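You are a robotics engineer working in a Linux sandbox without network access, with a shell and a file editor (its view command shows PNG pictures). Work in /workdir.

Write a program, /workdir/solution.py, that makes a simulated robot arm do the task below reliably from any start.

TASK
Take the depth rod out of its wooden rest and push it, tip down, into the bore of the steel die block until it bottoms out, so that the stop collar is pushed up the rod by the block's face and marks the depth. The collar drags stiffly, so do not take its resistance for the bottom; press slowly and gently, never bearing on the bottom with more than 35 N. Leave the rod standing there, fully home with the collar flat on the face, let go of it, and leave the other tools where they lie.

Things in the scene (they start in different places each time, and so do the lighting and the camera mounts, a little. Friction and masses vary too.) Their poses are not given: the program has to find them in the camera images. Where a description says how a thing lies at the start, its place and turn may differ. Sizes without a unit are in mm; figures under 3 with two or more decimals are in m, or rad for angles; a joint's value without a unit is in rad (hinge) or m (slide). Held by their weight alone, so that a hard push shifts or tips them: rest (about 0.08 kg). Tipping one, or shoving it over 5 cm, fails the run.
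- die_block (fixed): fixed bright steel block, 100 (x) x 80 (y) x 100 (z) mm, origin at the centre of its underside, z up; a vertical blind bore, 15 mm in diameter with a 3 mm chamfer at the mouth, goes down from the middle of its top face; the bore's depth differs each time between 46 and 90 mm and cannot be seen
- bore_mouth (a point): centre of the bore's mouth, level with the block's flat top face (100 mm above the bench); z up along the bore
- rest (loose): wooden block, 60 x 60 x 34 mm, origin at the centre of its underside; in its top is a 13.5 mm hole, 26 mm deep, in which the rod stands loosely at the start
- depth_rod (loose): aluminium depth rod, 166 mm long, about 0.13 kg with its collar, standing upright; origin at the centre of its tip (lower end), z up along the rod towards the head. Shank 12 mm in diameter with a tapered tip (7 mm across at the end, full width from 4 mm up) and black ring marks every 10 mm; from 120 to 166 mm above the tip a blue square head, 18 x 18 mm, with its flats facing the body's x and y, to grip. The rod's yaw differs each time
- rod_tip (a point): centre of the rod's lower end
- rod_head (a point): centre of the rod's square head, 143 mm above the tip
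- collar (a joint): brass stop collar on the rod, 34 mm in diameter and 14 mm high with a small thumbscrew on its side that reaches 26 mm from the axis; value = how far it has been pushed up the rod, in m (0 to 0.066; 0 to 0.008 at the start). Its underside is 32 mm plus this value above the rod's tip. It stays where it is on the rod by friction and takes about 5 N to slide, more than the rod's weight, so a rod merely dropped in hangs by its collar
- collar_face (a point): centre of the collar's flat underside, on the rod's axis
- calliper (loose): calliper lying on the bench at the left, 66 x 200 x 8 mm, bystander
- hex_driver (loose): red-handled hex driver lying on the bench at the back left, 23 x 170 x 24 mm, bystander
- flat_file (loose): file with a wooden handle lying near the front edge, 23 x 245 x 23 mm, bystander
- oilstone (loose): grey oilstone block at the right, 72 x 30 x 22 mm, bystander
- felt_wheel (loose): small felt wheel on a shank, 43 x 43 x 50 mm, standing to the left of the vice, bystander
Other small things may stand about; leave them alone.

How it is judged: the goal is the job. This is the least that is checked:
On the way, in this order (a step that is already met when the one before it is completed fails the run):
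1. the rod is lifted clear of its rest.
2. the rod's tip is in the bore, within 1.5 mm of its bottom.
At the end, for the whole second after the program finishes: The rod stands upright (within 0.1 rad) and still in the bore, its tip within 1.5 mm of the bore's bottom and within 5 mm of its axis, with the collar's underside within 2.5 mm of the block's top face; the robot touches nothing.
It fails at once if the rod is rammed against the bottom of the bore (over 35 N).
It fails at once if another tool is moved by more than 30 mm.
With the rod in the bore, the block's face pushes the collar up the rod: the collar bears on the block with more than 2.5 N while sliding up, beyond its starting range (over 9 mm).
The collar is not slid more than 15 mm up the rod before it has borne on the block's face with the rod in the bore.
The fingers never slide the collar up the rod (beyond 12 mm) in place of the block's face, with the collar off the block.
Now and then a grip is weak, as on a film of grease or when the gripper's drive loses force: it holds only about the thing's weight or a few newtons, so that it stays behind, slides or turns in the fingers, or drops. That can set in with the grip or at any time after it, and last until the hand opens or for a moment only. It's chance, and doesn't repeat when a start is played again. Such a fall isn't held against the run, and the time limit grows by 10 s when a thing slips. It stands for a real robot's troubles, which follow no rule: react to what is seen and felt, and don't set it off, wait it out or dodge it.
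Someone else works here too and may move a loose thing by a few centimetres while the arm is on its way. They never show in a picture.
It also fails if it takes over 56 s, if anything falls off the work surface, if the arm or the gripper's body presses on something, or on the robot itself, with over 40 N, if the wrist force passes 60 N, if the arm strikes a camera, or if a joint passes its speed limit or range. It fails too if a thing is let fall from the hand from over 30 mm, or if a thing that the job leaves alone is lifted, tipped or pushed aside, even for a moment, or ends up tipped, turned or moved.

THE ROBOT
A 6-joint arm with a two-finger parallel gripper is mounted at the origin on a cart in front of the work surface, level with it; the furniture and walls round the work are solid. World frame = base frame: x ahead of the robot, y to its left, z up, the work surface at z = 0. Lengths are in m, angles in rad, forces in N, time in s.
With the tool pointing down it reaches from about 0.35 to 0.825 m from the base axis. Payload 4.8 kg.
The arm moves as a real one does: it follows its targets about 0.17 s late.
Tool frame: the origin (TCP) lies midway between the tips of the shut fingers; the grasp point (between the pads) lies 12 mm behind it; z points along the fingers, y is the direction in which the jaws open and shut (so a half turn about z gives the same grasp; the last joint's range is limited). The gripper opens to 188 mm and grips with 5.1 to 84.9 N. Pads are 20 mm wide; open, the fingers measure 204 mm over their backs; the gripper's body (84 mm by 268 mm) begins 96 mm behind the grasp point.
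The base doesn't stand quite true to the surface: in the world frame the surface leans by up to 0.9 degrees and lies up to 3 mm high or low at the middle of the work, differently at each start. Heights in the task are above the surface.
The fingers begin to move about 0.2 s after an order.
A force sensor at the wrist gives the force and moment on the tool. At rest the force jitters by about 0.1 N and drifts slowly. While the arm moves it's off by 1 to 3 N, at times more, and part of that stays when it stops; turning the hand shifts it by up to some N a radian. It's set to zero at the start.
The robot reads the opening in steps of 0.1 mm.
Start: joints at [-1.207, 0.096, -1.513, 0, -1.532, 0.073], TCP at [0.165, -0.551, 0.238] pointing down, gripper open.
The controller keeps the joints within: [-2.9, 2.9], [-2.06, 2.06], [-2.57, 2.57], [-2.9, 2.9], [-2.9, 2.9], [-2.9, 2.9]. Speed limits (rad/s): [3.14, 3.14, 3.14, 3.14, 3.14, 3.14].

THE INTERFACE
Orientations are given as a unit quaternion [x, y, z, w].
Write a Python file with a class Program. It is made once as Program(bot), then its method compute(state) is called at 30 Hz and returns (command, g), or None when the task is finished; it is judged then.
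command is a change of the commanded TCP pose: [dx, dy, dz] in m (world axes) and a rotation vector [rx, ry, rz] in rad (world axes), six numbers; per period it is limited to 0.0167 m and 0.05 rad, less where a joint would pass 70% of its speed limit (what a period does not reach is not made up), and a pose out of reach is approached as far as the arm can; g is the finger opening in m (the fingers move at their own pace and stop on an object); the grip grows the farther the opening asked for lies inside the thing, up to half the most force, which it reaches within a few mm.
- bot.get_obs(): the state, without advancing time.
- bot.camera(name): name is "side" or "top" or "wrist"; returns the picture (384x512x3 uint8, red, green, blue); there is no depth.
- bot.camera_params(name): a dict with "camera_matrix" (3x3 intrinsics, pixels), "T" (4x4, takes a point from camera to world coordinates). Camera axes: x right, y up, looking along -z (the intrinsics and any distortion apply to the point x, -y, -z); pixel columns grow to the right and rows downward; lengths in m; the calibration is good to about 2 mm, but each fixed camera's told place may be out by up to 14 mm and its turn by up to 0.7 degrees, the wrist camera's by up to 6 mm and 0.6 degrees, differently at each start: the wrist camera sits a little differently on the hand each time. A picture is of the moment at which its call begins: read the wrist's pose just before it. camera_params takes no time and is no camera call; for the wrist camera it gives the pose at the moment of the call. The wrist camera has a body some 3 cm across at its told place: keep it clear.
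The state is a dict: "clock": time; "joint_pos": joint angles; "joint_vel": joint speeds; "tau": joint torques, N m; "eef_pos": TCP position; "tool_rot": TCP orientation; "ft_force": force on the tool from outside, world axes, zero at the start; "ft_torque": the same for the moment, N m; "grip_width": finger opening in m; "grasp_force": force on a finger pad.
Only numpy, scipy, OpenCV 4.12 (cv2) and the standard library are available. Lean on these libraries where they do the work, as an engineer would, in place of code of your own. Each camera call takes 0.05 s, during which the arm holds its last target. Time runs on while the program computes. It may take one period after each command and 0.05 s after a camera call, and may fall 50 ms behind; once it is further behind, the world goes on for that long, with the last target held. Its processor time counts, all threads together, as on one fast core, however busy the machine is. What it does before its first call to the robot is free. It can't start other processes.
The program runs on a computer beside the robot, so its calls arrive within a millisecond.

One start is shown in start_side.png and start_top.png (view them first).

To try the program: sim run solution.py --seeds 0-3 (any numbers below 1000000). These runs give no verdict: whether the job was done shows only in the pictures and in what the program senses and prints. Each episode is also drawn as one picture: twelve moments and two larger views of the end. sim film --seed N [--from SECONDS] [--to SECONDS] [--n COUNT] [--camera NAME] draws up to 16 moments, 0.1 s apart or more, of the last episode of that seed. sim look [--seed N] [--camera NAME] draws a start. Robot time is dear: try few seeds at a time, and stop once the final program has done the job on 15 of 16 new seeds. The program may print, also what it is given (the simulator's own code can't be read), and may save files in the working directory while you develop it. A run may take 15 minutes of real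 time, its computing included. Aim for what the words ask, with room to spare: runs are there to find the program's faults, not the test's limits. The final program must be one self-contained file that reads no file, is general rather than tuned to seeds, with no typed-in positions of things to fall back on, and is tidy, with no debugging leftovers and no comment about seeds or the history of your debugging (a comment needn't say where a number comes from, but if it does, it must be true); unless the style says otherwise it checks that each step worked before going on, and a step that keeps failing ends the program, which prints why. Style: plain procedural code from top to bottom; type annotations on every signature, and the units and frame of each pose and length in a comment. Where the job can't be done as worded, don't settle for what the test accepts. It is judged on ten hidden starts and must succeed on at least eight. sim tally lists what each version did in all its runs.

View /workdir/start_side.png

View /workdir/start_top.png

```bash
cd /workdir; ls -la; sim --help; sim run --help; sim look --help; sim film --help; nproc; python -V
```

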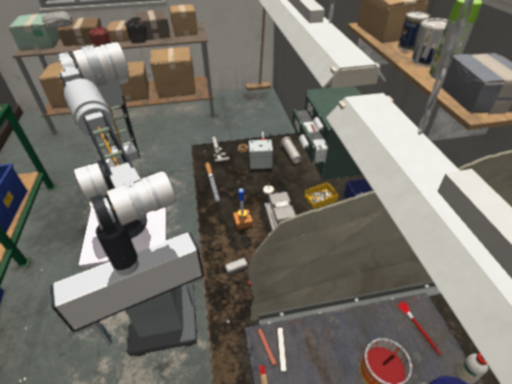

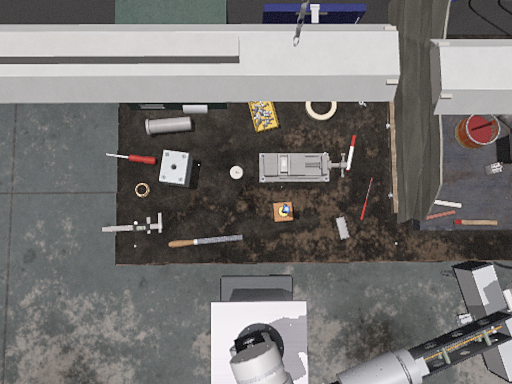

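```text
total 596
drwxr-xr-x  3 agent agent   4096 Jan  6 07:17 .
drwxr-xr-x 23 root  root    4096 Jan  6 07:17 ..
drwxr-xr-x  2 agent agent   4096 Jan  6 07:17 pics
-rw-r--r--  1 agent agent 255131 Jan  1  1970 start_side.png
-rw-r--r--  1 agent agent 336755 Jan  1  1970 start_top.png
usage: sim [-h] {run,look,film,tally} ...

positional arguments:
  {run,look,film,tally}

options:
  -h, --help            show this help message and exit
usage: sim run [-h] [--seeds SEEDS] [--film] program

positional arguments:
  program

options:
  -h, --help     show this help message and exit
  --seeds SEEDS
  --film
usage: sim look [-h] [--seed SEED] [--camera CAMERA]

options:
  -h, --help       show this help message and exit
  --seed SEED
  --camera CAMERA
usage: sim film [-h] [--seed SEED] [--from START] [--to STOP] [--n N]
                [--camera CAMERA]

options:
  -h, --help       show this help message and exit
  --seed SEED
  --from START
  --to STOP
  --n N
  --camera CAMERA
4
Python 3.13.15
```

```bash
cd /workdir; for s in 1 2 3 4 5 6; do sim look --seed $s --camera top; done; sim look --seed 1 --camera wrist; sim look --seed 1 --camera side; ls pics
cat > probe.py <<'E'
import numpy as np, cv2
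np.set_printoptions(precision=4,suppress=True)
class Program:
    def __init__(s,bot):
        s.bot=bot
        print(bot.get_obs())
        for n in ['side','top','wrist']:
            print(n,bot.camera_params(n))
    def compute(s,st):
        return None
E
sim run probe.py --seeds 1
```

```text
picture: /workdir/pics/look_1.png
picture: /workdir/pics/look_2.png
picture: /workdir/pics/look_3.png
picture: /workdir/pics/look_4.png
picture: /workdir/pics/look_5.png
picture: /workdir/pics/look_6.png
picture: /workdir/pics/look_7.png
picture: /workdir/pics/look_8.png
look_1.png
look_2.png
look_3.png
look_4.png
look_5.png
look_6.png
look_7.png
look_8.png
seed 1: ran (1.3 s)
  peaks (forces smoothed over 0.04 s; joint_speed as a share of its limit): {'wrist_N': 0.13, 'joint_speed': 0.0}
  printed:
    {'clock': 0.0, 'joint_pos': array([-1.2107,  0.1013, -1.5133,  0.0046, -1.5282,  0.0731]), 'joint_vel': array([-0.0016,  0.0004, -0.0012, -0.001 ,  0.0021,  0.002 ]), 'tau': array([  0.2951, -22.5022,  25.7995,  -1.1909,   0.0658,   0.0168]), 'eef_pos': array([ 0.1649, -0.5521,  0.2353]), 'tool_rot': array([ 0.8009, -0.5988,  0.0007, -0.0022]), 'ft_force': array([0., 0., 0.]), 'ft_torque': array([0.0097, 0.0065, 0.0037]), 'grasp_force': 0.0, 'grip_width': 0.188136}
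    side {'camera_matrix': array([[341.694 ,   0.    , 255.7687],
           [  0.    , 341.694 , 186.8424],
           [  0.    ,   0.    ,   1.    ]]), 'T': array([[ 0.9814,  0.1498, -0.1201,  0.3427],
           [-0.1906,  0.6847, -0.7035, -0.9455],
           [-0.0232,  0.7133,  0.7005,  1.0169],
           [ 0.    ,  0.    ,  0.    ,  1.    ]])}
    top {'camera_matrix': array([[427.0596,   0.    , 258.7324],
           [  0.    , 427.0596, 192.9165],
           [  0.    ,   0.    ,   1.    ]]), 'T': array([[-0.019 ,  0.9975, -0.0676,  0.3914],
           [-0.9998, -0.0189,  0.0022,  0.0195],
           [ 0.0009,  0.0676,  0.9977,  1.413 ],
           [ 0.    ,  0.    ,  0.    ,  1.    ]])}
    wrist {'camera_matrix': array([[383.8209,   0.    , 257.5734],
           [  0.    , 383.8209, 186.9711],
           [  0.    ,   0.    ,   1.    ]]), 'T': array([[-0.9591,  0.2747,  0.0678,  0.1775],
           [-0.2829, -0.9267, -0.2475, -0.6358],
           [-0.0051, -0.2566,  0.9665,  0.4385],
           [ 0.    ,  0.    ,  0.    ,  1.    ]])}
1 run
```

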